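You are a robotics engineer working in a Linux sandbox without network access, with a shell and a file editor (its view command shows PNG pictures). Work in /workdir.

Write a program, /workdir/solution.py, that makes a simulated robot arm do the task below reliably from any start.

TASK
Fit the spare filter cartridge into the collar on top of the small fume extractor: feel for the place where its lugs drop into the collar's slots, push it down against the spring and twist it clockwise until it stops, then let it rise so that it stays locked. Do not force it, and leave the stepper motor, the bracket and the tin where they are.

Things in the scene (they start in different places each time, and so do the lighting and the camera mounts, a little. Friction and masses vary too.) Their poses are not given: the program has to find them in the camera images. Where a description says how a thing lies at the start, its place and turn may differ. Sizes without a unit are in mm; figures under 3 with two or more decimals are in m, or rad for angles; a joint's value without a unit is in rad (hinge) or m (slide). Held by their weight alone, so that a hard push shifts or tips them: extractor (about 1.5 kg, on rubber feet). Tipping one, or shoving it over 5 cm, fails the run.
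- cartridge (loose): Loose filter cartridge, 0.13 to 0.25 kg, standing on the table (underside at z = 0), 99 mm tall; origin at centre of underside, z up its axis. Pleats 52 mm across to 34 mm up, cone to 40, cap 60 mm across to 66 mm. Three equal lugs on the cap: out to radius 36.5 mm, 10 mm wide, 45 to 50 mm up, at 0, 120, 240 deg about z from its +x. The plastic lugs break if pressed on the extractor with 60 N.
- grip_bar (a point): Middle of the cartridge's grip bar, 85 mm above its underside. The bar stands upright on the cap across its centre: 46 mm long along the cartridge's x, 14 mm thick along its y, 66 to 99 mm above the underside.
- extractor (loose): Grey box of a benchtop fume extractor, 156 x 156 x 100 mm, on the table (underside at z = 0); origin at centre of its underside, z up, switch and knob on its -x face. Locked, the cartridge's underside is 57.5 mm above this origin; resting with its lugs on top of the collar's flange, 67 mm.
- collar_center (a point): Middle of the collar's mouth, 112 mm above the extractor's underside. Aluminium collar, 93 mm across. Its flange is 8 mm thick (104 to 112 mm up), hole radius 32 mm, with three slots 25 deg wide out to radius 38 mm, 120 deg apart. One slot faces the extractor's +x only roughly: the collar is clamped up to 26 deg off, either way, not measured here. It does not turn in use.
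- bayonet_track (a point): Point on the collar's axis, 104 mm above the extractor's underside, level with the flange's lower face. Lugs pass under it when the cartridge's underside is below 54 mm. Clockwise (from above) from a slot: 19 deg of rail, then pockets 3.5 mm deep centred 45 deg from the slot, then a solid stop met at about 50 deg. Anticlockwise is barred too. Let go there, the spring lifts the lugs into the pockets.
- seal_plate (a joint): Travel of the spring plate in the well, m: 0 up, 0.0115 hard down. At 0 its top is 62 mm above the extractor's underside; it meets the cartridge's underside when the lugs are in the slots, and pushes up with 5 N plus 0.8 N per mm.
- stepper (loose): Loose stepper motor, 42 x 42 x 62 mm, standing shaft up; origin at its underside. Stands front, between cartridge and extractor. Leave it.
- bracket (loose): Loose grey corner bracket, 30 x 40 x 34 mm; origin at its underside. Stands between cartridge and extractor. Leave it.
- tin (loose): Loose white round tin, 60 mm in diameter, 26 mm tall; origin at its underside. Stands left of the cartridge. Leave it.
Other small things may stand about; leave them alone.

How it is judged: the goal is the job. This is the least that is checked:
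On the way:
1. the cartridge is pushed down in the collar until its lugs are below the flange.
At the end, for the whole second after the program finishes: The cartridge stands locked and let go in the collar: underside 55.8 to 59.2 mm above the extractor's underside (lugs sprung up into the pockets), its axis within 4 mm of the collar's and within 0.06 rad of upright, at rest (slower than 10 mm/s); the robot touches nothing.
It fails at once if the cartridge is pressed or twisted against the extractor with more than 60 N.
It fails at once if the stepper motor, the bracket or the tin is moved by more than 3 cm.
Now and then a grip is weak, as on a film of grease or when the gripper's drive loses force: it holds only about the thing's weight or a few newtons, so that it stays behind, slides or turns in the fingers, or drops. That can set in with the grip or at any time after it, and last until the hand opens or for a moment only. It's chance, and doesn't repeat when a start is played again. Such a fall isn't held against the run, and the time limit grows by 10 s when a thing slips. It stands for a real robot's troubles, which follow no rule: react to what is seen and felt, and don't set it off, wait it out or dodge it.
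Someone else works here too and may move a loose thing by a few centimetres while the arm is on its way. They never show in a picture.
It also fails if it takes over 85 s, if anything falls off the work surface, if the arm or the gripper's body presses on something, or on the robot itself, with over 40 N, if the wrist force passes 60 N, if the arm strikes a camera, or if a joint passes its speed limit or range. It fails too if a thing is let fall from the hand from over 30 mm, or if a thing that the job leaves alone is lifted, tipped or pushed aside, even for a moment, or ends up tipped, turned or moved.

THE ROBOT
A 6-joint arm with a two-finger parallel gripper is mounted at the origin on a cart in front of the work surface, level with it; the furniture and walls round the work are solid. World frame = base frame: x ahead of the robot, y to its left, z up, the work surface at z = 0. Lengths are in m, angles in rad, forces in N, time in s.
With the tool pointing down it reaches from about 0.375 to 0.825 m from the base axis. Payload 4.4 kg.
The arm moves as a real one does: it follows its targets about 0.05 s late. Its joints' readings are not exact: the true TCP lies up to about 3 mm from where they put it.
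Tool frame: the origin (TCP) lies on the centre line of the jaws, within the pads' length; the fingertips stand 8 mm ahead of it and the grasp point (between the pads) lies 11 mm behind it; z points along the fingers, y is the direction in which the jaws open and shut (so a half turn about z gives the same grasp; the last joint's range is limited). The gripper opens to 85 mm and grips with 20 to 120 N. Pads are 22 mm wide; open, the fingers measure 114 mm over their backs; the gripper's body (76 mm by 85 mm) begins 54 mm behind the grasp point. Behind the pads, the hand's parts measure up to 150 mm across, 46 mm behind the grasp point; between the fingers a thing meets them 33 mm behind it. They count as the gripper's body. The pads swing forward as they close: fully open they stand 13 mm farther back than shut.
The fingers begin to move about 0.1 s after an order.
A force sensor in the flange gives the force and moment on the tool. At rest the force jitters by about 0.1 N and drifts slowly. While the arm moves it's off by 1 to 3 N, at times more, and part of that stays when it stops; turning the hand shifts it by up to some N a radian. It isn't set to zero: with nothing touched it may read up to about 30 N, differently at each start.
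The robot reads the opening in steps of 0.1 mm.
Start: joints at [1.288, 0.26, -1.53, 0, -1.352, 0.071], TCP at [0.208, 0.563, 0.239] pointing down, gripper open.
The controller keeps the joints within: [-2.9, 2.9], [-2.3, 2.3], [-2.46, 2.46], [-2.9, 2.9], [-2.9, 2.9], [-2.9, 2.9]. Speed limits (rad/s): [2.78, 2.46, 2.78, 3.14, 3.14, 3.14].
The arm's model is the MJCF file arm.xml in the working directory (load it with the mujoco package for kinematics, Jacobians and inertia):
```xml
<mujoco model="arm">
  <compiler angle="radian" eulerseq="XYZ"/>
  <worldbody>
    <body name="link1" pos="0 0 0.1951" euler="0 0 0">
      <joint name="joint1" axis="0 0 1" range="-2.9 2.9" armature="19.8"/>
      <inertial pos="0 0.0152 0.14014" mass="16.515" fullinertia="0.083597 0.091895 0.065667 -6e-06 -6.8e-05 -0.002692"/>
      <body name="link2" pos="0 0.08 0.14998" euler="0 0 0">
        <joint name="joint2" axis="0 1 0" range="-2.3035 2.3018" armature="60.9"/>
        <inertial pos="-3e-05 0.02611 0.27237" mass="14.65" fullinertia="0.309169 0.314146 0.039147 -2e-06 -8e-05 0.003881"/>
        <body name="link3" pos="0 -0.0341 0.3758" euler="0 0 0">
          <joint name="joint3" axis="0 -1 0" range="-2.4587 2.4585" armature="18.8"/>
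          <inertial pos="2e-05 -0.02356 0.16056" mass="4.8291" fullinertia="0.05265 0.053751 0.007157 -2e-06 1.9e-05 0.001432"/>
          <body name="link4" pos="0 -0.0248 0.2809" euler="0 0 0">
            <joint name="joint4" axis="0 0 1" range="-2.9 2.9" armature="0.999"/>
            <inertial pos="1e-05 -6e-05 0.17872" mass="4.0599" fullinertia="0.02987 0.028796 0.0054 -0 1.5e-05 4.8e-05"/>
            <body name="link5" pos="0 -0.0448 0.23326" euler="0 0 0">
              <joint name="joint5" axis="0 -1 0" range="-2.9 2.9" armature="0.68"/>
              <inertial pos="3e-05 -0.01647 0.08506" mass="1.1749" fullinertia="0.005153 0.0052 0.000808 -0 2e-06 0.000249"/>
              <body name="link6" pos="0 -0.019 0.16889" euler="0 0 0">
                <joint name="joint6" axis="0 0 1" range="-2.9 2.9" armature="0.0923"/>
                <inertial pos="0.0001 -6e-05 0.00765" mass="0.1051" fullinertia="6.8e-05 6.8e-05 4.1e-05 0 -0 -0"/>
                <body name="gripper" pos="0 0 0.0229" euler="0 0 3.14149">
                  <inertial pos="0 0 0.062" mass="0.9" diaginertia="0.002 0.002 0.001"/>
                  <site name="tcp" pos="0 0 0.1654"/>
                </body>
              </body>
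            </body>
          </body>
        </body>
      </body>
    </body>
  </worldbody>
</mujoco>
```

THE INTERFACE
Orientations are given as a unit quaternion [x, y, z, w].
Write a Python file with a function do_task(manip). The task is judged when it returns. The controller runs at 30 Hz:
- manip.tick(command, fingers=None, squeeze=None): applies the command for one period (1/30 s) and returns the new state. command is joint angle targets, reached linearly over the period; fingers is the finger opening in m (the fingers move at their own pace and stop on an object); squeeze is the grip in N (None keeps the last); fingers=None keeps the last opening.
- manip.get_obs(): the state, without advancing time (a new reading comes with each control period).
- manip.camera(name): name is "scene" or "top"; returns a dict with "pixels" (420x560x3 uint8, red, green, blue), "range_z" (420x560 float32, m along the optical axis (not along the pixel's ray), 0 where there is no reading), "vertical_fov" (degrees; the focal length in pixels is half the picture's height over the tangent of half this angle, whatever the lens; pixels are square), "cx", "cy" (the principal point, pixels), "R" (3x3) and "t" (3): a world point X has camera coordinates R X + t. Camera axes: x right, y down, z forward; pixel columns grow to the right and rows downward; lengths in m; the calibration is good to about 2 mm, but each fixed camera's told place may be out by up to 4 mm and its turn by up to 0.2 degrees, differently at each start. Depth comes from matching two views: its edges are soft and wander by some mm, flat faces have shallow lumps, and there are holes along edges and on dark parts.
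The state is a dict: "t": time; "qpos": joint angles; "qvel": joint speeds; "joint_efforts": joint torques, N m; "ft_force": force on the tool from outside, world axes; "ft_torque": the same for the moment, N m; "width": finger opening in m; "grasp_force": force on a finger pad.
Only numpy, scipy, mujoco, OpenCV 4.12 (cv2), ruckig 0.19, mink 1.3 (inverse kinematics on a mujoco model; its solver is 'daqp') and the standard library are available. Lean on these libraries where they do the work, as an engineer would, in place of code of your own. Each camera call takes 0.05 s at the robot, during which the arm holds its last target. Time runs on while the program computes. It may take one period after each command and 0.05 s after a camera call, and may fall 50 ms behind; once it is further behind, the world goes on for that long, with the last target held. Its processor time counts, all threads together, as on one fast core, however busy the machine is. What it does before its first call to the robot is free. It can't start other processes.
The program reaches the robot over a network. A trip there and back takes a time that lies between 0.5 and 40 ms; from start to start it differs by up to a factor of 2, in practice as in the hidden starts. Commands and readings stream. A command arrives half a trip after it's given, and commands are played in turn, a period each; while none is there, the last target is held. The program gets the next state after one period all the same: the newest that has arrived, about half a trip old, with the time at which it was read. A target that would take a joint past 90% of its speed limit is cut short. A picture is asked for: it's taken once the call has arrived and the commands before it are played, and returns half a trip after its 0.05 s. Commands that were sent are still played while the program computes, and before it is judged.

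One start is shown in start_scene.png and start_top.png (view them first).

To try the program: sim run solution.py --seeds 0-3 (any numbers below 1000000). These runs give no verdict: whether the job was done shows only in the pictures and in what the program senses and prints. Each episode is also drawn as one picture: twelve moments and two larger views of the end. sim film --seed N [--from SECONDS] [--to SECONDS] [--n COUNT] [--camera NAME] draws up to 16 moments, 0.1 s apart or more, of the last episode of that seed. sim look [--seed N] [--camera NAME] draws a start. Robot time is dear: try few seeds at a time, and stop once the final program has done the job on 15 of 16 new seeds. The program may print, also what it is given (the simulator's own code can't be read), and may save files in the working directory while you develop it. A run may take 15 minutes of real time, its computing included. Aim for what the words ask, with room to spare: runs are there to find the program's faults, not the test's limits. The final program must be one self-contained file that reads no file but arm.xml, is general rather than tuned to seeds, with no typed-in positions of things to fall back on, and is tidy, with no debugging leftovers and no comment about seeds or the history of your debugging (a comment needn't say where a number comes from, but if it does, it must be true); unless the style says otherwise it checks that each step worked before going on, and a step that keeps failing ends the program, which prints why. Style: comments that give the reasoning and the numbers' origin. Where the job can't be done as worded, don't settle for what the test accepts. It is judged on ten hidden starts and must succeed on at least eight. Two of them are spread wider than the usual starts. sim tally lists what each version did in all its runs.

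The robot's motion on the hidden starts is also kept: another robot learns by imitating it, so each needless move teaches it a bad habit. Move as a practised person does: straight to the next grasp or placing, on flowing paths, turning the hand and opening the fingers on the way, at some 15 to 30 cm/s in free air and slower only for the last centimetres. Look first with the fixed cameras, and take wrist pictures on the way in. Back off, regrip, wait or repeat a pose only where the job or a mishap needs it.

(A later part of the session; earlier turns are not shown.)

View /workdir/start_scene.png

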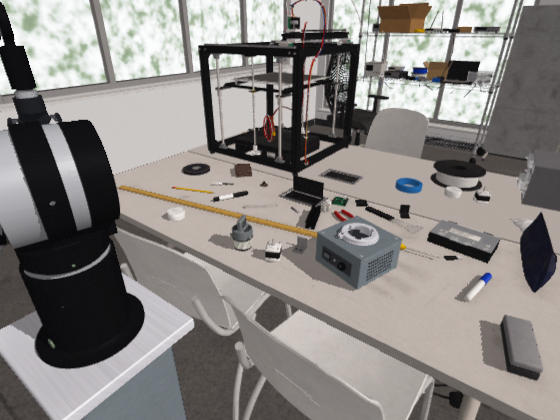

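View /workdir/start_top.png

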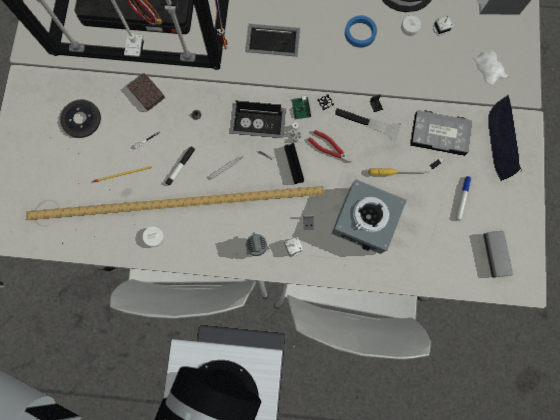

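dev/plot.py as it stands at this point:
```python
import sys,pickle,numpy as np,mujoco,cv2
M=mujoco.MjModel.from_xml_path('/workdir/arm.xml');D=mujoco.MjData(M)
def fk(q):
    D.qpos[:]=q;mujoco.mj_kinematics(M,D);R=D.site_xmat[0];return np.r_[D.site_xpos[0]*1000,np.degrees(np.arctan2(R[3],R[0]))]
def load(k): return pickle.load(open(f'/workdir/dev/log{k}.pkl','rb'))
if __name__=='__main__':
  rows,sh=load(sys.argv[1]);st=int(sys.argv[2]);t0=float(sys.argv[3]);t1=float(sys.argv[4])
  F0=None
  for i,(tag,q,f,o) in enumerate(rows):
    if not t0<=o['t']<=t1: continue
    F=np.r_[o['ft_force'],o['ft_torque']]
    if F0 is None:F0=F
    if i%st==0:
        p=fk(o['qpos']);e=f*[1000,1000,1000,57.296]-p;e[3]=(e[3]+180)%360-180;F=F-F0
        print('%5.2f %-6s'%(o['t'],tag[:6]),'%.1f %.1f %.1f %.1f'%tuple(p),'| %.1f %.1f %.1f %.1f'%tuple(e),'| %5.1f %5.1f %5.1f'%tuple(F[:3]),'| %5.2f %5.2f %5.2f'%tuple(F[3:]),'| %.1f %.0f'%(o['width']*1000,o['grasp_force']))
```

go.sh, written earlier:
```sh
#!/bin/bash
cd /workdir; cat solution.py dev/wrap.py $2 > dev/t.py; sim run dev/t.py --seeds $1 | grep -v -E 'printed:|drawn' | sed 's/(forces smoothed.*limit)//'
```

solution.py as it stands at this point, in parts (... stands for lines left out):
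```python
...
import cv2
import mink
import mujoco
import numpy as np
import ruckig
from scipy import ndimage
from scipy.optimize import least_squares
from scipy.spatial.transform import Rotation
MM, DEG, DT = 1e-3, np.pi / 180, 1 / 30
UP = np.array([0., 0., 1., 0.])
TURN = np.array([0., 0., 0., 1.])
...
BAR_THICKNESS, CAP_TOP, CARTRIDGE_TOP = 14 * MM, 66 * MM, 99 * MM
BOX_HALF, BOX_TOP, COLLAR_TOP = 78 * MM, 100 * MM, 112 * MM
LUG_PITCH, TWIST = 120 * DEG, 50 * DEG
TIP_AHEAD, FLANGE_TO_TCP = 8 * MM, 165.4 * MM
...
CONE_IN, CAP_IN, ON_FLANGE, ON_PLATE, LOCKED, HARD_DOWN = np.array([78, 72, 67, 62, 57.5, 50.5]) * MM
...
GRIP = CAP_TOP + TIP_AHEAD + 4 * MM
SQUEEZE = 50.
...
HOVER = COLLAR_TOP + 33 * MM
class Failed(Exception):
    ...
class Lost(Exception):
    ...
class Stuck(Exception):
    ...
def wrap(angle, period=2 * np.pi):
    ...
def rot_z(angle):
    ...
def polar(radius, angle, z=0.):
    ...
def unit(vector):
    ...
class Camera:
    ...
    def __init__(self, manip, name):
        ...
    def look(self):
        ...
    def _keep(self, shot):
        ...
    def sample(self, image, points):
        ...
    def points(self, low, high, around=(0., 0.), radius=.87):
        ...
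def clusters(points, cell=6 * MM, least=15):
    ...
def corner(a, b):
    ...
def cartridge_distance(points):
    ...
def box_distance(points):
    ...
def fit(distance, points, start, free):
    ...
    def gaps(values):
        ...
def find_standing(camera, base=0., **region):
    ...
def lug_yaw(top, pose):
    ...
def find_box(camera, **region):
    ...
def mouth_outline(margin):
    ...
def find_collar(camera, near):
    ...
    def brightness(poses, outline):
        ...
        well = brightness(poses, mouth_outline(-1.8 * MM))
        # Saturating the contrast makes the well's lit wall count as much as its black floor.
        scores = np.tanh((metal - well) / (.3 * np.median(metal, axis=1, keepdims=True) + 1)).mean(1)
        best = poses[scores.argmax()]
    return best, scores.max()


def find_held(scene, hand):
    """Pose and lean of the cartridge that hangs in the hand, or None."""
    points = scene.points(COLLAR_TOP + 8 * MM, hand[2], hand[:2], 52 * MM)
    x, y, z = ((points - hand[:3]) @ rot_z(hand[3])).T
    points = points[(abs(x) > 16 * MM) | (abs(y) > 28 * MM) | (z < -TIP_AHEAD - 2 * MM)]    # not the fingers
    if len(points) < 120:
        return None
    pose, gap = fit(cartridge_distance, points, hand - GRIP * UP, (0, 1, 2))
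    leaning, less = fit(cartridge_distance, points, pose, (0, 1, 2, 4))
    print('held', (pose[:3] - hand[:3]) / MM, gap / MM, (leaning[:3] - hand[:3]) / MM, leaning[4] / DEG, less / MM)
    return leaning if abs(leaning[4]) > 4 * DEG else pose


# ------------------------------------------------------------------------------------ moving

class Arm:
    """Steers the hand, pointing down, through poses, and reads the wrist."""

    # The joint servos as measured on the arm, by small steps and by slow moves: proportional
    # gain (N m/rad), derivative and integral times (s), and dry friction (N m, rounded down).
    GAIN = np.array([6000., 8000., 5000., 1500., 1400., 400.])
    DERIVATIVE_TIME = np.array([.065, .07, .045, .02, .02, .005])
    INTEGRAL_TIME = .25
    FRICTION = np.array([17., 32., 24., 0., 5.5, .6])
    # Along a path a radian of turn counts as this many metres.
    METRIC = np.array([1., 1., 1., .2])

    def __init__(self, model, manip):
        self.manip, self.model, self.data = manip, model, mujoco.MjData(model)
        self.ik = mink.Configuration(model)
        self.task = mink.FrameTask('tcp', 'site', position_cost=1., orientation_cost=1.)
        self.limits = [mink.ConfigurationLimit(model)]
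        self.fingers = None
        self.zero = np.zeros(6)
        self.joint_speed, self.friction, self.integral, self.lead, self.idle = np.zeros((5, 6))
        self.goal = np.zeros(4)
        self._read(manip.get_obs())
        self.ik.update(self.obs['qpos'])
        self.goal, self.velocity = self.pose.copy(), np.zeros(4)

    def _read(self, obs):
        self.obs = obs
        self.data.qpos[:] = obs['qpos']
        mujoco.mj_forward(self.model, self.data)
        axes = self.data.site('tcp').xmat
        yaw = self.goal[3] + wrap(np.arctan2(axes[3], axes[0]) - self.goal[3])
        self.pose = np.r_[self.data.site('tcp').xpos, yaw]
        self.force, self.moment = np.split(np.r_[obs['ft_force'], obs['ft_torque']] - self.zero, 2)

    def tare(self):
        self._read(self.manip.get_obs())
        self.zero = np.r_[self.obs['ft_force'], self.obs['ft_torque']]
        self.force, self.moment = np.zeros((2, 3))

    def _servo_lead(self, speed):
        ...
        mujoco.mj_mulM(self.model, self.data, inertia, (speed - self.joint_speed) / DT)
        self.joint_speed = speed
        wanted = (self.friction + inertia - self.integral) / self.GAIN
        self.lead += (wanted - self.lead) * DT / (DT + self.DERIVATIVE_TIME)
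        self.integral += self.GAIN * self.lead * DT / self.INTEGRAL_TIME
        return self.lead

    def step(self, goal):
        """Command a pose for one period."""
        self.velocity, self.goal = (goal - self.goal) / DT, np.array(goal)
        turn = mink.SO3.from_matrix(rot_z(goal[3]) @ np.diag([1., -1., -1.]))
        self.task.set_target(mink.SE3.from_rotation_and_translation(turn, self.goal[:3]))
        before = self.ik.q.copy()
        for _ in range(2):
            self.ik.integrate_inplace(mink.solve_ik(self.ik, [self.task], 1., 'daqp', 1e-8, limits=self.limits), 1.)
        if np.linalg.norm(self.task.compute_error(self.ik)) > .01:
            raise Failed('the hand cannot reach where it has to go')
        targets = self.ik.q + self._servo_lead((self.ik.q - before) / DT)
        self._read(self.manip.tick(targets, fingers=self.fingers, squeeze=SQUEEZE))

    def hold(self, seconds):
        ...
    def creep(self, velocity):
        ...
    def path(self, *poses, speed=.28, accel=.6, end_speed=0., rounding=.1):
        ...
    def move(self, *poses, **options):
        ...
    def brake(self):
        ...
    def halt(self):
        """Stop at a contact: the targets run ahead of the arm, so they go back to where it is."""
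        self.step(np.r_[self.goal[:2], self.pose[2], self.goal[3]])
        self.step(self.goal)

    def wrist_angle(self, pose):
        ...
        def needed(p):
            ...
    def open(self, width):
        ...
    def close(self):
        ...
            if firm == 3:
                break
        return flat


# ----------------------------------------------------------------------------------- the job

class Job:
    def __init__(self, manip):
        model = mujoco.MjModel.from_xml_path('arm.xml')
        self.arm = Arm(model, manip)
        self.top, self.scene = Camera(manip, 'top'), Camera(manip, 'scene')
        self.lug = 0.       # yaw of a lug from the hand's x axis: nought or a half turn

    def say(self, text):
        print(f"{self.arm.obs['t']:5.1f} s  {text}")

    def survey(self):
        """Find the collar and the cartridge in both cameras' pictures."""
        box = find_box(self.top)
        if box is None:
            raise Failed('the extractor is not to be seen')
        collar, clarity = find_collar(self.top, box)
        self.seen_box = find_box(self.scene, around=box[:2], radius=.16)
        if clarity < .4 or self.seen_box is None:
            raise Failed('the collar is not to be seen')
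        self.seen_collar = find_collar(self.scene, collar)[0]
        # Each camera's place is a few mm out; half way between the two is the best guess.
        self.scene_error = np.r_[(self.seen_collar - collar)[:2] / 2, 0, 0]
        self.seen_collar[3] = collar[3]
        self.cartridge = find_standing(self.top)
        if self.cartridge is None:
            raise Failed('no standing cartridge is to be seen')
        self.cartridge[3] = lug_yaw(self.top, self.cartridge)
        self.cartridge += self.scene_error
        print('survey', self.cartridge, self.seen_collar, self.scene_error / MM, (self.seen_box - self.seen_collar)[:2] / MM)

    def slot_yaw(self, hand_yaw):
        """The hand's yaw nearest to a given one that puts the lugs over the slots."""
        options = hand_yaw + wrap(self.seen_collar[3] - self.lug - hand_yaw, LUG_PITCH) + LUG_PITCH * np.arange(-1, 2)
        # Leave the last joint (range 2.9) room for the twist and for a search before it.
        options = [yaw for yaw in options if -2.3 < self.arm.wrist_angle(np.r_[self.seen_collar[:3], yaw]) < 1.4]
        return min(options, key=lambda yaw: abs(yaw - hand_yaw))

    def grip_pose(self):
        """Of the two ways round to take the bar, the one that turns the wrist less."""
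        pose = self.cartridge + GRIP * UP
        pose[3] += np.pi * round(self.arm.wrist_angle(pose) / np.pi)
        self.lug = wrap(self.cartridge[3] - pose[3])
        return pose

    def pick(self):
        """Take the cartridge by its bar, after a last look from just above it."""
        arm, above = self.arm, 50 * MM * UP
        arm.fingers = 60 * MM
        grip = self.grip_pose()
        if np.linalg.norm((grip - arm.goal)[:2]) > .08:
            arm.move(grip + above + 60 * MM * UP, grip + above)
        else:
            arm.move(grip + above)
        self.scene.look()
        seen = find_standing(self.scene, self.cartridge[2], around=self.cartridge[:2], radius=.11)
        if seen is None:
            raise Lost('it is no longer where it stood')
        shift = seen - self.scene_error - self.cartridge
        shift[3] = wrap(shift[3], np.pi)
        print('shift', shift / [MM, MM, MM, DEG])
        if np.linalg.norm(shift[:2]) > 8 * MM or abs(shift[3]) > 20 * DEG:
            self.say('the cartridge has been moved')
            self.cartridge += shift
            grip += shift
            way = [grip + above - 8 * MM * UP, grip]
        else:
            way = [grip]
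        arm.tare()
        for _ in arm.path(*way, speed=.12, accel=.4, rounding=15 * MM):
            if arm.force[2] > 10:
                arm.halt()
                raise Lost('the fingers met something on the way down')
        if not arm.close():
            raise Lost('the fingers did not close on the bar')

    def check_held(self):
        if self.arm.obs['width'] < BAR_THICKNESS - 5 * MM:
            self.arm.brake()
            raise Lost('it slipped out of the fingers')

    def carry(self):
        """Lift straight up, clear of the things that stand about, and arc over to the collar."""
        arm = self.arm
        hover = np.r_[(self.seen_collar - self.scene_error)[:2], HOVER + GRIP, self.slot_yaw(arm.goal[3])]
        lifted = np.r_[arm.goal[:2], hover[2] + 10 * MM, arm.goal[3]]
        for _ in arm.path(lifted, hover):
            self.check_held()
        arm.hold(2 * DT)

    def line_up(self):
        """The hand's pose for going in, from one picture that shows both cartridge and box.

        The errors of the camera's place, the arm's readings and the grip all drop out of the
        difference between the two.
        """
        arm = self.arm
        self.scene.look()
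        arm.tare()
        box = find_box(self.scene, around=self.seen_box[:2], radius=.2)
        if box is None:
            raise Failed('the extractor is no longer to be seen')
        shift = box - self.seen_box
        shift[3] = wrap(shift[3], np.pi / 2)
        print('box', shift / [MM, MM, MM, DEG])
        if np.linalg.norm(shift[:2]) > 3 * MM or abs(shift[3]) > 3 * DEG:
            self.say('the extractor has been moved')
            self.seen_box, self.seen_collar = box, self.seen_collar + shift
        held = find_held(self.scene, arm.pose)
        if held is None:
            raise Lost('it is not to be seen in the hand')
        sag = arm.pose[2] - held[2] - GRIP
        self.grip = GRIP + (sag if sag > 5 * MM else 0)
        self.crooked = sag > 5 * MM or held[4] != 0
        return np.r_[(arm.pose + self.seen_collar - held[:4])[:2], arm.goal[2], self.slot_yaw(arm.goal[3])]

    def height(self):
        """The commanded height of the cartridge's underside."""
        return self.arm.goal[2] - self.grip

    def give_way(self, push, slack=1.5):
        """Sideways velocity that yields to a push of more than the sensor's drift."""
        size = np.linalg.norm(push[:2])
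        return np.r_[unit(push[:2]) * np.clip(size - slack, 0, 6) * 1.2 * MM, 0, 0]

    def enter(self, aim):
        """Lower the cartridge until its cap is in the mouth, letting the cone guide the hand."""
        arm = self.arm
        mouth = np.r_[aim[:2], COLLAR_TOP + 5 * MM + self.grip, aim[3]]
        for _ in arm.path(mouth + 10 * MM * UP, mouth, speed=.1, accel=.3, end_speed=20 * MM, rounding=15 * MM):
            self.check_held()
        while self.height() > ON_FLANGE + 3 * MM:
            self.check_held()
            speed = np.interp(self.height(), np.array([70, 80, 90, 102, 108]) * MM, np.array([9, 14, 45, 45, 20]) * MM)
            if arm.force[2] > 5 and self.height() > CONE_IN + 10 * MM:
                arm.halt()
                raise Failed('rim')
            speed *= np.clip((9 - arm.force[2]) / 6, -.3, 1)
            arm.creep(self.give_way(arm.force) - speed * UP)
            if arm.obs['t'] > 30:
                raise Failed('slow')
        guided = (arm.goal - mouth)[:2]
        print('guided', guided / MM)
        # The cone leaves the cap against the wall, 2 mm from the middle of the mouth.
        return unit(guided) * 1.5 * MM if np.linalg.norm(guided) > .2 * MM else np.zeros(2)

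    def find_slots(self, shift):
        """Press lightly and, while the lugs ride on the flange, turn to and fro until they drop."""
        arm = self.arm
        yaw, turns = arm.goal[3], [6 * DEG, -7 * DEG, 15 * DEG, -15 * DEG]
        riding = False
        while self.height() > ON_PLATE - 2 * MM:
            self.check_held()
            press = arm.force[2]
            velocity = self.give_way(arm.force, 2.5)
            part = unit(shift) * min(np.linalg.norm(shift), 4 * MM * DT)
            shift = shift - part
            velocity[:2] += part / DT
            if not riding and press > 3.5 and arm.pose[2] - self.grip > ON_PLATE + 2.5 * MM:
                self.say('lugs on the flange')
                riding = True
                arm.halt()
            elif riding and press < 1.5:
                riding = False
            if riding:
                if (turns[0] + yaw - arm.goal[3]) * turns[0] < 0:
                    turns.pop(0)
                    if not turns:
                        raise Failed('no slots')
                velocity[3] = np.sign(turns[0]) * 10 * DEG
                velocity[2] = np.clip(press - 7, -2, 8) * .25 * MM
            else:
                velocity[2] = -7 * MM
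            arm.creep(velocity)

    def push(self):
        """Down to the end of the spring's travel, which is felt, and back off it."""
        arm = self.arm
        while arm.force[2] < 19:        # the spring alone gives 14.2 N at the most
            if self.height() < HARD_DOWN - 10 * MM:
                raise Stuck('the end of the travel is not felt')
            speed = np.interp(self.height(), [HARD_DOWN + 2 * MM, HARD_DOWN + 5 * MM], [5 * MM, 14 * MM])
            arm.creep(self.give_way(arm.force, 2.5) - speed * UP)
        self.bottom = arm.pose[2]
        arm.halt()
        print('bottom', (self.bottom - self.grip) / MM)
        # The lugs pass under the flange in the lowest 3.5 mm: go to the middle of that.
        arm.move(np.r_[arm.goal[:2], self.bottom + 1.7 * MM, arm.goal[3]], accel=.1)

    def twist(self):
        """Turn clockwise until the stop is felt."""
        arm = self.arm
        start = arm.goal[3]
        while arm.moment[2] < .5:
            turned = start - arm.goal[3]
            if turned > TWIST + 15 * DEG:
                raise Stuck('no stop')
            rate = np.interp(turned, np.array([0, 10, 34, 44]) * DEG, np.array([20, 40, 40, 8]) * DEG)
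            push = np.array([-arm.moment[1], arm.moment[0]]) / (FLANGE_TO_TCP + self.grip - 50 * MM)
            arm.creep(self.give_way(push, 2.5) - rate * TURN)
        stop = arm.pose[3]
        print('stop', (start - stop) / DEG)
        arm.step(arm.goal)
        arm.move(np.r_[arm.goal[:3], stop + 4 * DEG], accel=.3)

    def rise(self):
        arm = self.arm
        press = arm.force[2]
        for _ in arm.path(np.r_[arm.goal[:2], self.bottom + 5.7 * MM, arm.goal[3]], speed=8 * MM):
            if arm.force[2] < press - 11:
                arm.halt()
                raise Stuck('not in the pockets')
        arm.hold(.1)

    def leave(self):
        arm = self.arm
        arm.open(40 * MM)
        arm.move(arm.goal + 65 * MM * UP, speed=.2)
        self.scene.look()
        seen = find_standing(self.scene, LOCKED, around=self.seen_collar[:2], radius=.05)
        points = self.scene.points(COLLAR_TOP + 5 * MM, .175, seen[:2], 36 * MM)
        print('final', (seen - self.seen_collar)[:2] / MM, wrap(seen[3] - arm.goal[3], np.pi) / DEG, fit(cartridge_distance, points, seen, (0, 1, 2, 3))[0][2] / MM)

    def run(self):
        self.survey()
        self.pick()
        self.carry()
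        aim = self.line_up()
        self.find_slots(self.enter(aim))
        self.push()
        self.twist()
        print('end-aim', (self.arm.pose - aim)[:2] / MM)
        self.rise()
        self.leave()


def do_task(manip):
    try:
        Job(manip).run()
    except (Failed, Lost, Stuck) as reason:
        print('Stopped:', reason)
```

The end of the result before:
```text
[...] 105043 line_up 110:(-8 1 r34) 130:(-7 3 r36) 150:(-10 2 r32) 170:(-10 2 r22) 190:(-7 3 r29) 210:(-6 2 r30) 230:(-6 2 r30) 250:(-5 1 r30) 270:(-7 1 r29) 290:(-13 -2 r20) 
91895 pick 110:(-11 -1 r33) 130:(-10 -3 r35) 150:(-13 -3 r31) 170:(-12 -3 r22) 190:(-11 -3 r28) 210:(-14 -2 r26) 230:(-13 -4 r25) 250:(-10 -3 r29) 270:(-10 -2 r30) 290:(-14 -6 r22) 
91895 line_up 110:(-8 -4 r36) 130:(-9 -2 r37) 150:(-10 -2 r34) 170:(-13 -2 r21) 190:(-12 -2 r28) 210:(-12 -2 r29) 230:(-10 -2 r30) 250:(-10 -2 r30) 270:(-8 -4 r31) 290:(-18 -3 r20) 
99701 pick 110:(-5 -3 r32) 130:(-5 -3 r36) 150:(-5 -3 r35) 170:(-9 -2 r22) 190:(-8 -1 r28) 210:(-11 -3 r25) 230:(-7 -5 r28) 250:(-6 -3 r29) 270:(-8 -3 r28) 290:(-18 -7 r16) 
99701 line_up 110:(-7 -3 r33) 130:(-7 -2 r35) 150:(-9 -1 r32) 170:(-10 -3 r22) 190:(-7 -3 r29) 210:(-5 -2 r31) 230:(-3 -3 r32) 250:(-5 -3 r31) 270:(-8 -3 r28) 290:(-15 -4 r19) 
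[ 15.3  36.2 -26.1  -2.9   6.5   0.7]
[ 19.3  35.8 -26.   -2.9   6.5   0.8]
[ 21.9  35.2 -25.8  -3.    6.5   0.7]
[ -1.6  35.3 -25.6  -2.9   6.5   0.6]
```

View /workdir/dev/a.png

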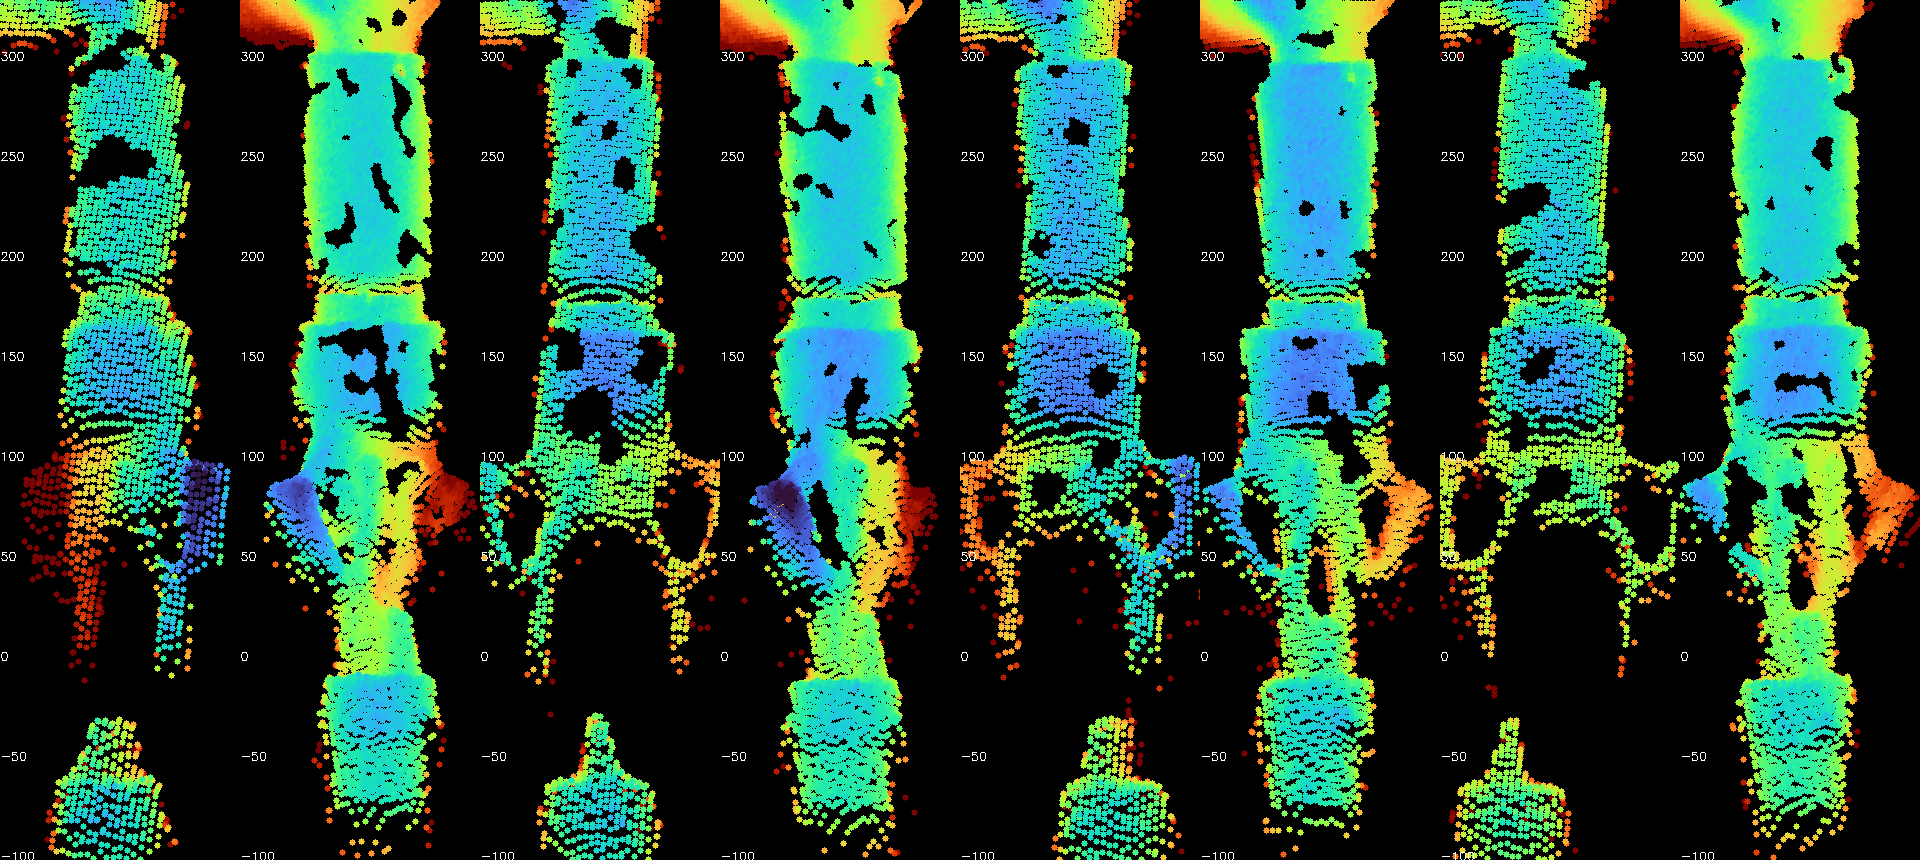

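```bash
cd /workdir; cat > dev/h2.py <<'E'
import sys;sys.path.insert(0,'dev');sys.path.insert(0,'.')
from plot import *
import solution
from solution import *
solution.print=lambda *a:None
np.set_printoptions(precision=1,suppress=True,linewidth=250)
class MM_:
    def __init__(s,sh):s.sh=sh
    def camera(s,n):return s.sh
for k in sys.argv[1:]:
    rows,sh=load(k);S=Camera(MM_(sh[1][3]),'scene');row=[]
    gp=[fk(r[3]['qpos']) for r in rows if r[0]=='carry'][0]
    for n,tag,o,c in sh[2:4]:
        S._keep(c);p=fk(o['qpos'])/[1000,1000,1000,57.296]
        out=[]
        for lo,hi,r in((.125,.158,.0375),(.2,.28,.032)):
            P=S.points(p[2]+lo,p[2]+hi,p[:2],.055)
            out.append(fit(lambda q:np.hypot(q[:,0],q[:,1])-r,P,p,(0,1))[0][:2]-p[:2])
        if tag=='pick': c=find_standing(S,around=p[:2],radius=.1)[:2]-gp[:2]/1000;y=gp[3]*DEG
        else: c=find_held(S,p)[:2]-p[:2];y=p[3]
        R=rot_z(y)[:2,:2]
        print(k,tag,'hand',out[0]*1000,out[1]*1000,'cart',c*1000,'offset in hand',(c-out[0])@R*1000,(c-out[1])@R*1000,'view dir',unit(p[:2]-S.eye[:2])@R)
E
python dev/h2.py 94041 105043 91895 99701
```

```text
94041 pick hand [ 0.2 -1.8] [ 1.  -2.1] cart [-6.1 -0.8] offset in hand [-6.3  1.1] [-7.   1.4] view dir [0.7 0.8]
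94041 line_up hand [-1.6 -4.2] [-0.9 -3.4] cart [ -4.4 -10.7] offset in hand [-6.9 -1.1] [-8.  -1.1] view dir [ 0.7 -0.7]
105043 pick hand [-2.7 -6. ] [-2.6 -5.1] cart [-3.  -4.9] offset in hand [0.8 0.9] [-0.   0.5] view dir [ 1.  -0.2]
105043 line_up hand [-4.1 -3.6] [-2.8 -2.2] cart [-3.6 -2.6] offset in hand [ 1.1 -0. ] [-0.6  0.6] view dir [ 0.6 -0.8]
91895 pick hand [-7.5 -3.5] [-6.6 -2.4] cart [-3.9  0.8] offset in hand [4.5 3.3] [3.4 2.4] view dir [0.9 0.5]
91895 line_up hand [-8.5 -1.3] [-8.  -0.7] cart [-5.2  1.4] offset in hand [ 4.2 -0.7] [ 3.3 -0.7] view dir [ 0.9 -0.4]
99701 pick hand [-4.2 -0.3] [-4.3  0. ] cart [-2.   1.3] offset in hand [ 2.7 -0.1] [ 2.6 -0.5] view dir [1.  0.2]
99701 line_up hand [-4.6  0.8] [-4.   1.9] cart [-2.7  1.4] offset in hand [ 1.8 -0.9] [ 0.6 -1.3] view dir [ 0.9 -0.5]
```

```bash
cd /workdir; python - <<'E'
s=open('solution.py').read()
a=s.index("def find_held(");b=s.index("# ------------------------------------------------------------------------------------ moving")
s=s[:a]+'''def hand_error(scene, hand):
    """Where the camera sees the hand, less where the joints put it, from the round wrist."""
    def distance(points):
        # The gripper's round base is 75 mm across; the link above it measures 64 mm in depth.
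        return np.hypot(*points[:, :2].T) - np.where(points[:, 2] < .18, 37.5 * MM, 32 * MM)

    points = np.vstack([scene.points(hand[2] + low, hand[2] + high, hand[:2], 55 * MM)
                        for low, high in ((.125, .158), (.2, .25))])
    if len(points) < 100:
        return None
    return fit(distance, points[::2], hand, (0, 1))[0][:4] - hand


def find_held(scene, hand):
    """Pose of the cartridge that hangs in the hand, and its lean between the pads; or None."""
    points = scene.points(COLLAR_TOP + 8 * MM, hand[2], hand[:2], 52 * MM)
    x, y, z = ((points - hand[:3]) @ rot_z(hand[3])).T
    points = points[(abs(x) > 16 * MM) | (abs(y) > 28 * MM) | (z < -TIP_AHEAD - 2 * MM)]    # not the fingers
    if len(points) < 120:
        return None
    upright, gap = fit(cartridge_distance, points, hand - GRIP * UP, (0, 1, 2))
    leaning, less = fit(cartridge_distance, points, upright, (0, 1, 2, 4))
    print('held', (upright[:3] - hand[:3]) / MM, round(gap / MM, 1), round(leaning[4] / DEG, 1))  # DEV
    return leaning if abs(leaning[4]) > 5 * DEG else upright        # a smaller lean is noise


'''+s[b:]

a=s.index("    # The joint servos as measured");b=s.index("    def step(self, goal):")
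s=s[:a]+'''    # Along a path a radian of turn counts as this many metres.
    METRIC = np.array([1., 1., 1., .2])

    def __init__(self, model, manip):
        self.manip, self.model, self.data = manip, model, mujoco.MjData(model)
        self.ik = mink.Configuration(model)
        self.task = mink.FrameTask('tcp', 'site', position_cost=1., orientation_cost=1.)
        self.limits = [mink.ConfigurationLimit(model)]
        self.fingers, self.feeling = None, False
        self.zero, self.goal = np.zeros(6), np.zeros(4)
        self._read(manip.get_obs())
        self.ik.update(self.obs['qpos'])
        self.servos = Servos(model, self.data, self.obs)
        self.goal, self.velocity = self.pose.copy(), np.zeros(4)

    def _read(self, obs):
        self.obs = obs
        self.data.qpos[:] = obs['qpos']
        mujoco.mj_forward(self.model, self.data)
        axes = self.data.site('tcp').xmat
        yaw = self.goal[3] + wrap(np.arctan2(axes[3], axes[0]) - self.goal[3])
        self.pose = np.r_[self.data.site('tcp').xpos, yaw]
        self.force, self.moment = np.split(np.r_[obs['ft_force'], obs['ft_torque']] - self.zero, 2)

    def tare(self):
        """Take a fresh reading and count it as touching nothing."""
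        obs = self.manip.get_obs()
        self.zero = np.r_[obs['ft_force'], obs['ft_torque']]
        self._read(obs)

'''+s[b:]
s=s.replace('''class Arm:
''','''class Servos:
    """Offsets the joint targets so that the servos supply the coming friction and inertia.

    Without this a joint that reverses stands still until its servo has wound up. That bends a
    straight descent by several mm, and in contact, where the servos' integrators stop, a small
    move is not made at all.
    """

    # Measured on the arm with small steps and steady moves: proportional gain (N m/rad), time
    # constants (s), and friction (N m and N m s/rad; the dry part rounded down).
    GAIN = np.array([6000., 8000., 5000., 1500., 1400., 400.])
    DERIVATIVE_TIME = np.array([.065, .07, .045, .02, .02, .005])
    INTEGRAL_TIME, TARGET_LAG = .25, .035
    DRY = np.array([18., 33.5, 24.5, 0., 6., .6])
    VISCOUS = np.array([15., 36., 30., 0., 3., .2])

    def __init__(self, model, data, obs):
        self.model, self.data = model, data
        self.integral = obs['joint_efforts'] - data.qfrc_bias
        self.friction = np.clip(self.integral, -self.DRY, self.DRY)
        self.speed, self.lead = np.zeros((2, 6))
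        self.sent, self.lagged = [obs['qpos']] * 3, obs['qpos']

    def targets(self, joints, speed, hand_speed):
        self.friction = np.where(abs(speed) > 5e-4, self.DRY * np.sign(speed), self.friction)
        inertia = np.zeros(6)
        mujoco.mj_mulM(self.model, self.data, inertia, np.clip((speed - self.speed) / DT, -2, 2))
        self.speed = speed
        wanted = (self.friction + self.VISCOUS * speed + inertia - self.integral) / self.GAIN
        self.lead += (wanted - self.lead) * DT / (DT + self.DERIVATIVE_TIME)
        if hand_speed < .16:        # faster than this the integrators were seen to stop as well
            self.integral += self.GAIN * self.lead * DT / self.INTEGRAL_TIME
        self.sent = self.sent[1:] + [joints + self.lead]
        return self.sent[-1]

    def observe(self, obs, slow):
        """In slow moves, read the integrators off the efforts rather than predict them."""
        played = .8 * self.sent[1] + .2 * self.sent[0]      # readings lag commands by 1.2 periods
        self.lagged = self.lagged + (played - self.lagged) * DT / (DT + self.TARGET_LAG)
        if slow:
            rate = (played - self.lagged) / self.TARGET_LAG - obs['qvel']
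            known = self.GAIN * (self.lagged - obs['qpos'] + self.DERIVATIVE_TIME * rate)
            self.integral += .4 * (obs['joint_efforts'] - self.data.qfrc_bias - known - self.integral)


class Arm:
''')
s=s.replace('''        targets = self.ik.q + self._servo_lead((self.ik.q - before) / DT)
        self._read(self.manip.tick(targets, fingers=self.fingers, squeeze=SQUEEZE))
''','''        targets = self.servos.targets(self.ik.q, (self.ik.q - before) / DT, np.linalg.norm(self.velocity[:3]))
        self._read(self.manip.tick(targets, fingers=self.fingers, squeeze=SQUEEZE))
        self.servos.observe(self.obs, self.feeling)
''')
s=s.replace('''        self.step(np.r_[self.goal[:2], self.pose[2], self.goal[3]])
        self.step(self.goal)
''','''        self.step(np.r_[self.goal[:2], self.pose[2], self.goal[3]])
        self.velocity[:] = 0
''')
a=s.index("class Job:")
s=s[:a]+'''class Job:
    def __init__(self, manip):
        model = mujoco.MjModel.from_xml_path('arm.xml')
        self.arm = Arm(model, manip)
        self.top, self.scene = Camera(manip, 'top'), Camera(manip, 'scene')
        # Places are kept as the scene camera sees them; less `error` they are places for the arm.
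        self.cartridge = self.collar = self.box = self.error = None
        self.lug = 0.           # yaw of a lug from the hand's x axis: nought or a half turn
        self.grip = GRIP        # TCP above the cartridge's underside
        self.slot = None        # the hand's yaw when the lugs went through the slots

    def say(self, text):
        print(f"{self.arm.obs['t']:5.1f} s  {text}")

    # Finding and fetching the cartridge.

    def survey(self):
        """Find the collar and the cartridge; the top camera shows best how they are turned."""
        box = find_box(self.top)
        if box is None:
            raise Failed('the extractor is not to be seen')
        collar, clarity = find_collar(self.top, box)
        self.box = find_box(self.scene, around=box[:2], radius=.16)
        if clarity < .4 or self.box is None:
            raise Failed('the collar is not to be seen')
        self.collar = np.r_[find_collar(self.scene, collar)[0][:3], collar[3]]
        # Each camera's place is a few mm out; until the hand is seen, split the difference.
        self.error = (self.collar - collar) / 2
        cartridge = find_standing(self.top)
        if cartridge is None:
            raise Failed('no standing cartridge is to be seen')
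        self.cartridge = np.r_[cartridge[:3], lug_yaw(self.top, cartridge)] + 2 * self.error

    def grip_pose(self):
        """Of the two ways round to take the bar, the one that keeps the last joint mid-range."""
        pose = self.cartridge - self.error + GRIP * UP
        pose[3] += np.pi * round(self.arm.wrist_angle(pose) / np.pi)
        return pose

    def slot_yaw(self):
        """The hand's yaw nearest to its present one that puts the lugs over the slots."""
        now = self.arm.goal[3]
        options = now + wrap(self.collar[3] - self.lug - now, LUG_PITCH) + LUG_PITCH * np.arange(-1, 2)
        # Leave the last joint (range 2.9) room for the twist and for a search before it.
        options = [yaw for yaw in options if -2.5 < self.arm.wrist_angle(np.r_[self.collar[:3], yaw]) < 1.5]
        return min(options, key=lambda yaw: abs(yaw - now))

    def pick(self, opening):
        """Take the cartridge by its bar, after a last look from just above it."""
        arm, above = self.arm, 45 * MM * UP
        arm.fingers, arm.feeling = opening, False
        grip = self.grip_pose()
        far = np.linalg.norm((grip - arm.goal)[:2]) > .08
        arm.move(*[grip + above + 60 * MM * UP] * int(far), grip + above)

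        self.scene.look()
        arm.tare()
        seen = find_standing(self.scene, self.cartridge[2], around=self.cartridge[:2], radius=.11)
        if seen is None:
            raise Lost('it is no longer where it stood')
        error = hand_error(self.scene, arm.pose)
        if error is not None:
            self.error = error
        turned = wrap(seen[3] - self.cartridge[3], np.pi)
        print('shift', (seen - self.cartridge)[:2] / MM, round(turned / DEG), 'err', self.error[:2] / MM)  # DEV
        # From the side the bar's turn is vague, and the closing pads square up what is left.
        self.cartridge = np.r_[seen[:3], self.cartridge[3] + (turned if abs(turned) > 22 * DEG else 0)]
        grip = np.r_[(self.cartridge - self.error)[:2], grip[2], grip[3] + wrap(self.cartridge[3] - grip[3], np.pi)]
        self.lug, self.grip = wrap(self.cartridge[3] - grip[3]), GRIP
        aside = np.linalg.norm(((grip - arm.goal) * arm.METRIC)[[0, 1, 3]]) > 12 * MM
        if aside:
            self.say('the cartridge is not where it was first seen; following it')
        for _ in arm.path(*[grip + .8 * above] * int(aside), grip, speed=.12, accel=.4, rounding=20 * MM):
            if arm.force[2] > 10:
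                arm.halt()
                raise Lost('the fingers met something on the way down')
        if not arm.close():
            raise Lost('the fingers did not close on the bar')

    def check_held(self):
        if self.arm.obs['width'] < BAR_THICKNESS - 5 * MM:
            self.arm.brake()
            raise Lost('it slipped out of the fingers')

    def carry(self):
        """Lift straight up, clear of the things that stand about, and swing over the collar."""
        arm = self.arm
        hover = np.r_[(self.collar - self.error)[:2], HOVER + GRIP, self.slot_yaw()]
        lifted = np.r_[arm.goal[:2], max(hover[2], arm.goal[2]) + 10 * MM, arm.goal[3]]
        for _ in arm.path(lifted, hover):
            self.check_held()

    def follow_box(self):
        """Allow for the extractor's having been moved since the first look."""
        box = find_box(self.scene, around=self.box[:2], radius=.2)
        if box is None:
            raise Failed('the extractor is no longer to be seen')
        shift = box - self.box
        shift[3] = wrap(shift[3], np.pi / 2)
        print('box', shift / [MM, MM, MM, DEG])  # DEV
        if np.linalg.norm(shift[:2]) > 2 * MM or abs(shift[3]) > 2 * DEG:
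            self.say('the extractor has been moved')
            self.box, self.collar = self.box + shift, self.collar + shift

    def line_up(self):
        """The hand's pose for going in, from one picture that shows both cartridge and box.

        The errors of the camera's place, the arm's readings and the grip all drop out of the
        difference between the two.
        """
        arm = self.arm
        self.scene.look()
        arm.tare()
        self.follow_box()
        held = find_held(self.scene, arm.pose)
        if held is None:
            raise Lost('it is not to be seen in the hand')
        sag = arm.pose[2] - held[2] - GRIP
        self.grip = GRIP + (sag if sag > 4 * MM else 0)
        return np.r_[(arm.pose + self.collar - held[:4])[:2], arm.goal[2], self.slot_yaw()]

    def find_again(self):
        """After a miss or a slip: back off upwards and see where the cartridge has come to rest."""
        arm = self.arm
        arm.feeling = False
        arm.open(46 * MM)
        over_box = np.linalg.norm((arm.goal - self.collar)[:2]) < .15
        clear = (ON_FLANGE if over_box else 0) + GRIP + 45 * MM
        arm.move(np.r_[arm.goal[:2], max(arm.goal[2], clear), arm.goal[3]], speed=.15)
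        for _ in range(3):
            self.scene.look()
            self.follow_box()
            seen = find_standing(self.scene, ON_FLANGE, around=self.collar[:2], radius=40 * MM)
            for base in (0., COLLAR_TOP):
                if seen is None:
                    seen = find_standing(self.scene, base)
            if seen is not None:
                # The lug is most likely at the same end of the bar as before.
                was = arm.goal[3] + self.lug
                self.cartridge = np.r_[seen[:3], was + wrap(seen[3] - was, np.pi)]
                return
            arm.hold(.5)        # it may still be rocking
        raise Failed('the cartridge is not to be seen standing anywhere')

    # Fitting it, by feel.

    def height(self):
        """Height of the cartridge's underside, if it has not slid in the fingers."""
        return self.arm.pose[2] - self.grip

    def give_way(self, push, slack):
        """Sideways velocity that yields to a push of more than `slack` newtons."""
        return np.r_[unit(push[:2]) * np.clip(np.linalg.norm(push[:2]) - slack, 0, 6) * 1.2 * MM, 0, 0]

    def periods(self, seconds, complaint):
        """Paces a feeling loop, which must not lose the cartridge or go on for ever."""
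        for _ in range(round(seconds / DT)):
            self.check_held()
            yield
        raise Stuck(complaint)

    def enter(self):
        """Lower the cartridge into the collar's mouth; if it lands on the rim, shift and retry."""
        arm = self.arm
        aim = self.line_up()
        for _ in range(4):
            mouth = np.r_[aim[:2], COLLAR_TOP + 5 * MM + self.grip, aim[3]]
            way = [mouth + 12 * MM * UP] * int(arm.goal[2] > mouth[2] + 15 * MM) + [mouth]
            for _ in arm.path(*way, speed=.1, accel=.3, end_speed=18 * MM * (len(way) > 1), rounding=15 * MM):
                self.check_held()
                if arm.force[2] > 6:
                    break
            else:
                arm.tare()
            arm.feeling = True
            while arm.force[2] < 4:
                self.check_held()
                if self.height() < COLLAR_TOP - 6 * MM:
                    return
                arm.creep(self.give_way(arm.force, 2) - 18 * MM * UP)
            arm.halt()
            arm.hold(.1)
            self.say('the cartridge landed on the rim')
            aim[:2] = arm.goal[:2] - 5 * MM * unit(self.contact(0.))
            arm.move(arm.goal + 4 * MM * UP, speed=.03)
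        raise Failed('the cartridge keeps landing on the rim of the collar')

    def contact(self, level):
        """Where on the cartridge, off its axis, it is borne, `level` above its underside."""
        force, moment = self.arm.force, self.arm.moment
        lever = FLANGE_TO_TCP + self.grip - level
        return np.array([-moment[1] - lever * force[0], moment[0] - lever * force[1]]) / max(force[2], 1.)

    def lower(self):
        """Go on down until the cap is in the mouth, letting the cone guide the hand."""
        arm = self.arm
        start = arm.goal[:2].copy()
        for _ in self.periods(6, 'it jams in the mouth'):
            if self.height() < ON_FLANGE + 3 * MM:
                break
            if arm.force[2] > (5 if self.height() > CONE_IN + 4 * MM else 14):
                arm.halt()
                raise Stuck('it is borne sooner than it should be')
            speed = np.interp(self.height(), np.array([71, 80, 88]) * MM, np.array([9, 16, 32]) * MM)
            arm.creep(self.give_way(arm.force, 1.5) - speed * np.clip((7 - arm.force[2]) / 5, 0, 1) * UP)
        guided = arm.goal[:2] - start
        print('guided', guided / MM)  # DEV
        if np.linalg.norm(guided) > .2 * MM:
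            # The cone leaves the cap against the wall, 2 mm from the middle of the mouth.
            arm.move(arm.goal + np.r_[unit(guided) * 1.5 * MM, 0, 0], accel=.1)

    def feel_for_slots(self, turns):
        """Press lightly; while the lugs ride on the flange, turn through `turns` until they drop."""
        arm = self.arm
        targets, riding = list(arm.goal[3] + np.array(turns)), False
        heading = np.sign(turns[0])
        for _ in self.periods(18, 'it neither rests on the flange nor goes down'):
            if self.height() < ON_PLATE - 2.5 * MM:
                return True
            press = arm.force[2]
            # More than the spring can give at this height, heights being up to 2.5 mm out.
            if not riding and press > (3.5 if self.height() > ON_PLATE + 2.5 * MM else 11):
                riding = True
                arm.halt()
            elif riding and press < 1.5:
                riding = False
            velocity = self.give_way(arm.force, 4)
            if not riding:
                velocity[2] = -7 * MM
            elif abs(arm.moment[2]) > .35:
                # Only the wall of a slot stops the turn like this.
                arm.move(arm.pose * TURN + arm.goal * (1 - TURN) - heading * 3 * DEG * TURN, accel=.3)
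                return True
            else:
                if (targets[0] - arm.goal[3]) * heading <= 0:
                    targets.pop(0)
                    heading = -heading
                    if not targets:
                        return False
                velocity[2:] = np.clip(press - 6, -3, 8) * .3 * MM, heading * 10 * DEG
            arm.creep(velocity)

    def centre(self):
        """Lift the lugs off the flange and find the middle of the mouth from its walls."""
        arm = self.arm
        arm.move(arm.goal + 1.5 * MM * UP, accel=.1)
        arm.hold(.2)
        arm.tare()
        for axis in (0, 1):
            walls = []
            for sign in (1, -1):
                for _ in self.periods(2, 'no wall is felt round the cap'):
                    if sign * arm.force[axis] < -2:
                        break
                    arm.creep(sign * 6 * MM * np.eye(4)[axis])
                walls.append(arm.pose[axis])
            print('walls', np.array(walls) / MM)  # DEV
            middle = arm.goal.copy()
            middle[axis] = np.mean(walls)
            arm.move(middle, accel=.1)

    def find_slots(self):
        """The pictures put the slots within a few degrees; failing that, search a whole pitch."""
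        arm = self.arm
        yaw = arm.goal[3]
        if not self.feel_for_slots([6 * DEG, -6 * DEG]):
            self.say('the lugs do not drop; centring the cap and searching further')
            self.centre()
            way = 1 if arm.wrist_angle(arm.goal) > 0 else -1       # where the last joint has room
            arm.move(np.r_[arm.goal[:3], yaw], accel=.3)
            if not self.feel_for_slots([-way * 14 * DEG, way * 112 * DEG]):
                raise Stuck('the lugs do not drop anywhere')
        print('slot turn', round((arm.goal[3] - yaw) / DEG, 1))  # DEV

    def push(self):
        """Press down to the end of the spring's travel; returns the hand's height there."""
        arm = self.arm
        for _ in self.periods(6, 'it does not go down'):
            if arm.force[2] > 18:       # the spring alone gives 14.2 N at the most
                break
            if self.height() < HARD_DOWN - 10 * MM - (self.grip - GRIP):
                raise Stuck('the end of the travel is not felt')
            speed = np.interp(arm.force[2], [10, 13], [14 * MM, 6 * MM])
            arm.creep(self.give_way(arm.force, 5) - speed * UP)
        arm.halt()
        print('bottom', round(self.height() / MM, 1))  # DEV
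        if self.slot is None:
            if self.height() > ON_PLATE - 4 * MM:
                raise Stuck('it stops short of the bottom')
            self.slot = arm.goal[3]
        return arm.pose[2]

    def twist(self, bottom):
        """Turn clockwise until the stop is felt."""
        arm = self.arm
        # The lugs pass under the flange in the lowest 3.5 mm of travel: keep to the middle of it.
        level = bottom + 1.6 * MM
        lever = FLANGE_TO_TCP + self.grip - 50 * MM
        for _ in self.periods(8, 'it does not turn'):
            if arm.moment[2] > .5:
                break
            turned = self.slot - arm.goal[3]
            if turned > TWIST + 15 * DEG:
                self.slot = None
                raise Stuck('no stop is felt')
            if arm.obs['width'] > BAR_THICKNESS + 2.5 * MM:
                raise Stuck('the bar prises the fingers open')
            # Slowly where a lug can meet a wall: on leaving the slot and at the stop.
            rate = np.interp(turned, np.array([4, 10, 34, 44]) * DEG, np.array([14, 40, 40, 9]) * DEG)
            # Turning the hand shifts the force reading, so the side load is read off the moments.
            push = np.array([-arm.moment[1], arm.moment[0]]) / lever
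            rise = np.clip((level - arm.goal[2]) * 8, -6 * MM, 6 * MM)
            arm.creep(self.give_way(push, 4) + rise * UP - rate * TURN)
        stop = arm.pose[3]
        print('stop', round((self.slot - stop) / DEG, 1))  # DEV
        # Ease off the stop, towards the middle of the pockets.
        arm.move(np.r_[arm.goal[:3], stop + 3 * DEG], accel=.4)
        if self.slot - stop < TWIST - 10 * DEG:
            raise Stuck('it stops short of the pockets')

    def rise(self, bottom):
        """Follow the spring up past the rail's level, which only the pockets allow."""
        arm = self.arm
        # Stop 1.5 mm short of the pockets' roof, so as not to pull at the extractor.
        for _ in arm.path(np.r_[arm.goal[:2], bottom + LOCKED - HARD_DOWN - 1.5 * MM, arm.goal[3]], speed=10 * MM):
            if arm.force[2] < 0:
                arm.halt()
                raise Stuck('the lugs do not rise into the pockets')

    def regrip(self):
        """Let the cartridge settle in the collar and take it afresh."""
        arm = self.arm
        # A bar that has prised the 22 mm wide pads apart lags behind the hand by this much.
        lag = np.arcsin(np.clip((arm.obs['width'] - BAR_THICKNESS) / (22 * MM), 0, .5))
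        rest = ON_FLANGE if self.slot is None else ON_PLATE        # the highest it can stand
        arm.open(40 * MM)
        arm.move(np.r_[arm.goal[:2], rest + GRIP, arm.goal[3] + lag], speed=.05, accel=.2)
        arm.hold(.1)
        arm.tare()
        self.grip = GRIP
        if not arm.close():
            raise Lost('the fingers did not close on the bar')

    def lock(self, entering):
        """From the mouth of the collar to the pockets, with a fresh grip after each hitch."""
        self.arm.feeling = True
        for attempt in range(4):
            try:
                if attempt:
                    self.regrip()
                elif entering:
                    self.lower()
                if self.slot is None:
                    self.find_slots()
                bottom = self.push()
                self.twist(bottom)
                self.rise(bottom)
                return
            except Stuck as hitch:
                self.say(f'{hitch}; letting it settle')
                reason = hitch
        raise Failed(f'the cartridge cannot be locked: {reason}')

    def leave(self):
        """Let go, lift the hand clear and see that the cartridge stays down."""
        arm = self.arm
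        arm.open(34 * MM)
        arm.feeling = False
        arm.move(np.r_[arm.goal[:2], ON_FLANGE + GRIP + 45 * MM, arm.goal[3]], speed=.18)
        self.scene.look()
        points = self.scene.points(COLLAR_TOP + 5 * MM, ON_FLANGE + CARTRIDGE_TOP + 5 * MM, self.collar[:2], 36 * MM)
        seen = fit(cartridge_distance, points, [*self.collar[:2], LOCKED, arm.goal[3]], (0, 1, 2))[0]
        print('final', (seen[:2] - self.collar[:2]) / MM, round(seen[2] / MM, 1))  # DEV
        if seen[2] > (ON_PLATE + ON_FLANGE) / 2:
            self.slot = None
            raise Lost('it has not stayed down')

    def run(self):
        self.survey()
        for attempt in range(4):
            try:
                if attempt:
                    self.find_again()
                self.pick(opening=46 * MM if attempt else 60 * MM)
                outside = self.cartridge[2] != ON_FLANGE
                if outside:
                    self.carry()
                    self.enter()
                self.lock(outside)
                self.leave()
                self.say('the cartridge is locked in the collar')
                return
            except Lost as mishap:
                self.say(f'cartridge not in hand: {mishap}')
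                reason = mishap
        raise Failed(f'the cartridge is lost again and again: {reason}')


def do_task(manip):
    try:
        Job(manip).run()
    except Failed as reason:
        print('Stopped:', reason)
'''
open('solution.py','w').write(s)
E
sed -i "s/precision=3/precision=1/" dev/wrap.py; dev/go.sh 0-3
```

```text
seed 0: ran (20.12 s, 0.05 s of it while the program computed)
  peaks : {'wrist_N': 21.51, 'joint_speed': 0.3}
    shift [-5.8  0.8] 13 err [ 1.2 -2.4]
    box [-0.3  0.   0.  -0. ]
    held [ -1.8  -5.8 -77.9] 1.8 -0.2
    guided [0. 0.]
    slot turn 0.2
    bottom 50.0
    stop 50.1
    final [-1.2  0.4] 58.7
     18.7 s  the cartridge is locked in the collar
    log 94041 
seed 1: ran (19.13 s, 0.05 s of it while the program computed)
  peaks : {'wrist_N': 23.1, 'joint_speed': 0.24}
    shift [-3.3 -3.1] -8 err [-3.3 -5.2]
    box [-0.1  0.5  0.   0.1]
    held [ -4.   -2.6 -79.5] 1.9 -1.2
    guided [0. 0.]
    slot turn 0.0
    bottom 49.9
    stop 49.3
    final [ 0.1 -1.8] 57.9
     17.8 s  the cartridge is locked in the collar
    log 105043 
seed 2: ran (22.18 s)
  peaks : {'wrist_N': 25.06, 'joint_speed': 0.27}; upsets: ['cartridge was moved 19 mm at 2.6 s']
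    shift [ 16.  -13.7] -1 err [-7.  -3.4]
      3.3 s  the cartridge is not where it was first seen; following it
      5.5 s  cartridge not in hand: it slipped out of the fingers
    box [ 0.1  0.2  0.  -0.6]
    shift [ 1.7 -1.8] -7 err [-7.2 -3.9]
    box [ 0.2  0.4  0.  -0.2]
    held [ -9.4  -2.4 -79.4] 2.0 -1.1
    guided [0. 0.]
    slot turn 0.0
    bottom 50.1
    stop 49.9
    final [-0.6  0.6] 56.4
     20.8 s  the cartridge is locked in the collar
    log 91895 low grip 5.0-6.0 n=31
seed 3: ran (19.42 s, 0.05 s of it while the program computed)
  peaks : {'wrist_N': 22.25, 'joint_speed': 0.23}; upsets: ['cartridge was moved 25 mm at 1.7 s']
    shift [-12.7  17.2] -4 err [-4.9 -0. ]
      3.0 s  the cartridge is not where it was first seen; following it
    box [-0.   0.   0.  -0.1]
    held [ -5.1  -0.2 -79.2] 1.9 -0.8
    guided [0. 0.]
    slot turn 0.0
    bottom 49.6
    stop 50.5
    final [ 0.8 -0.6] 56.5
     18.0 s  the cartridge is locked in the collar
    log 99701 
4 run
```

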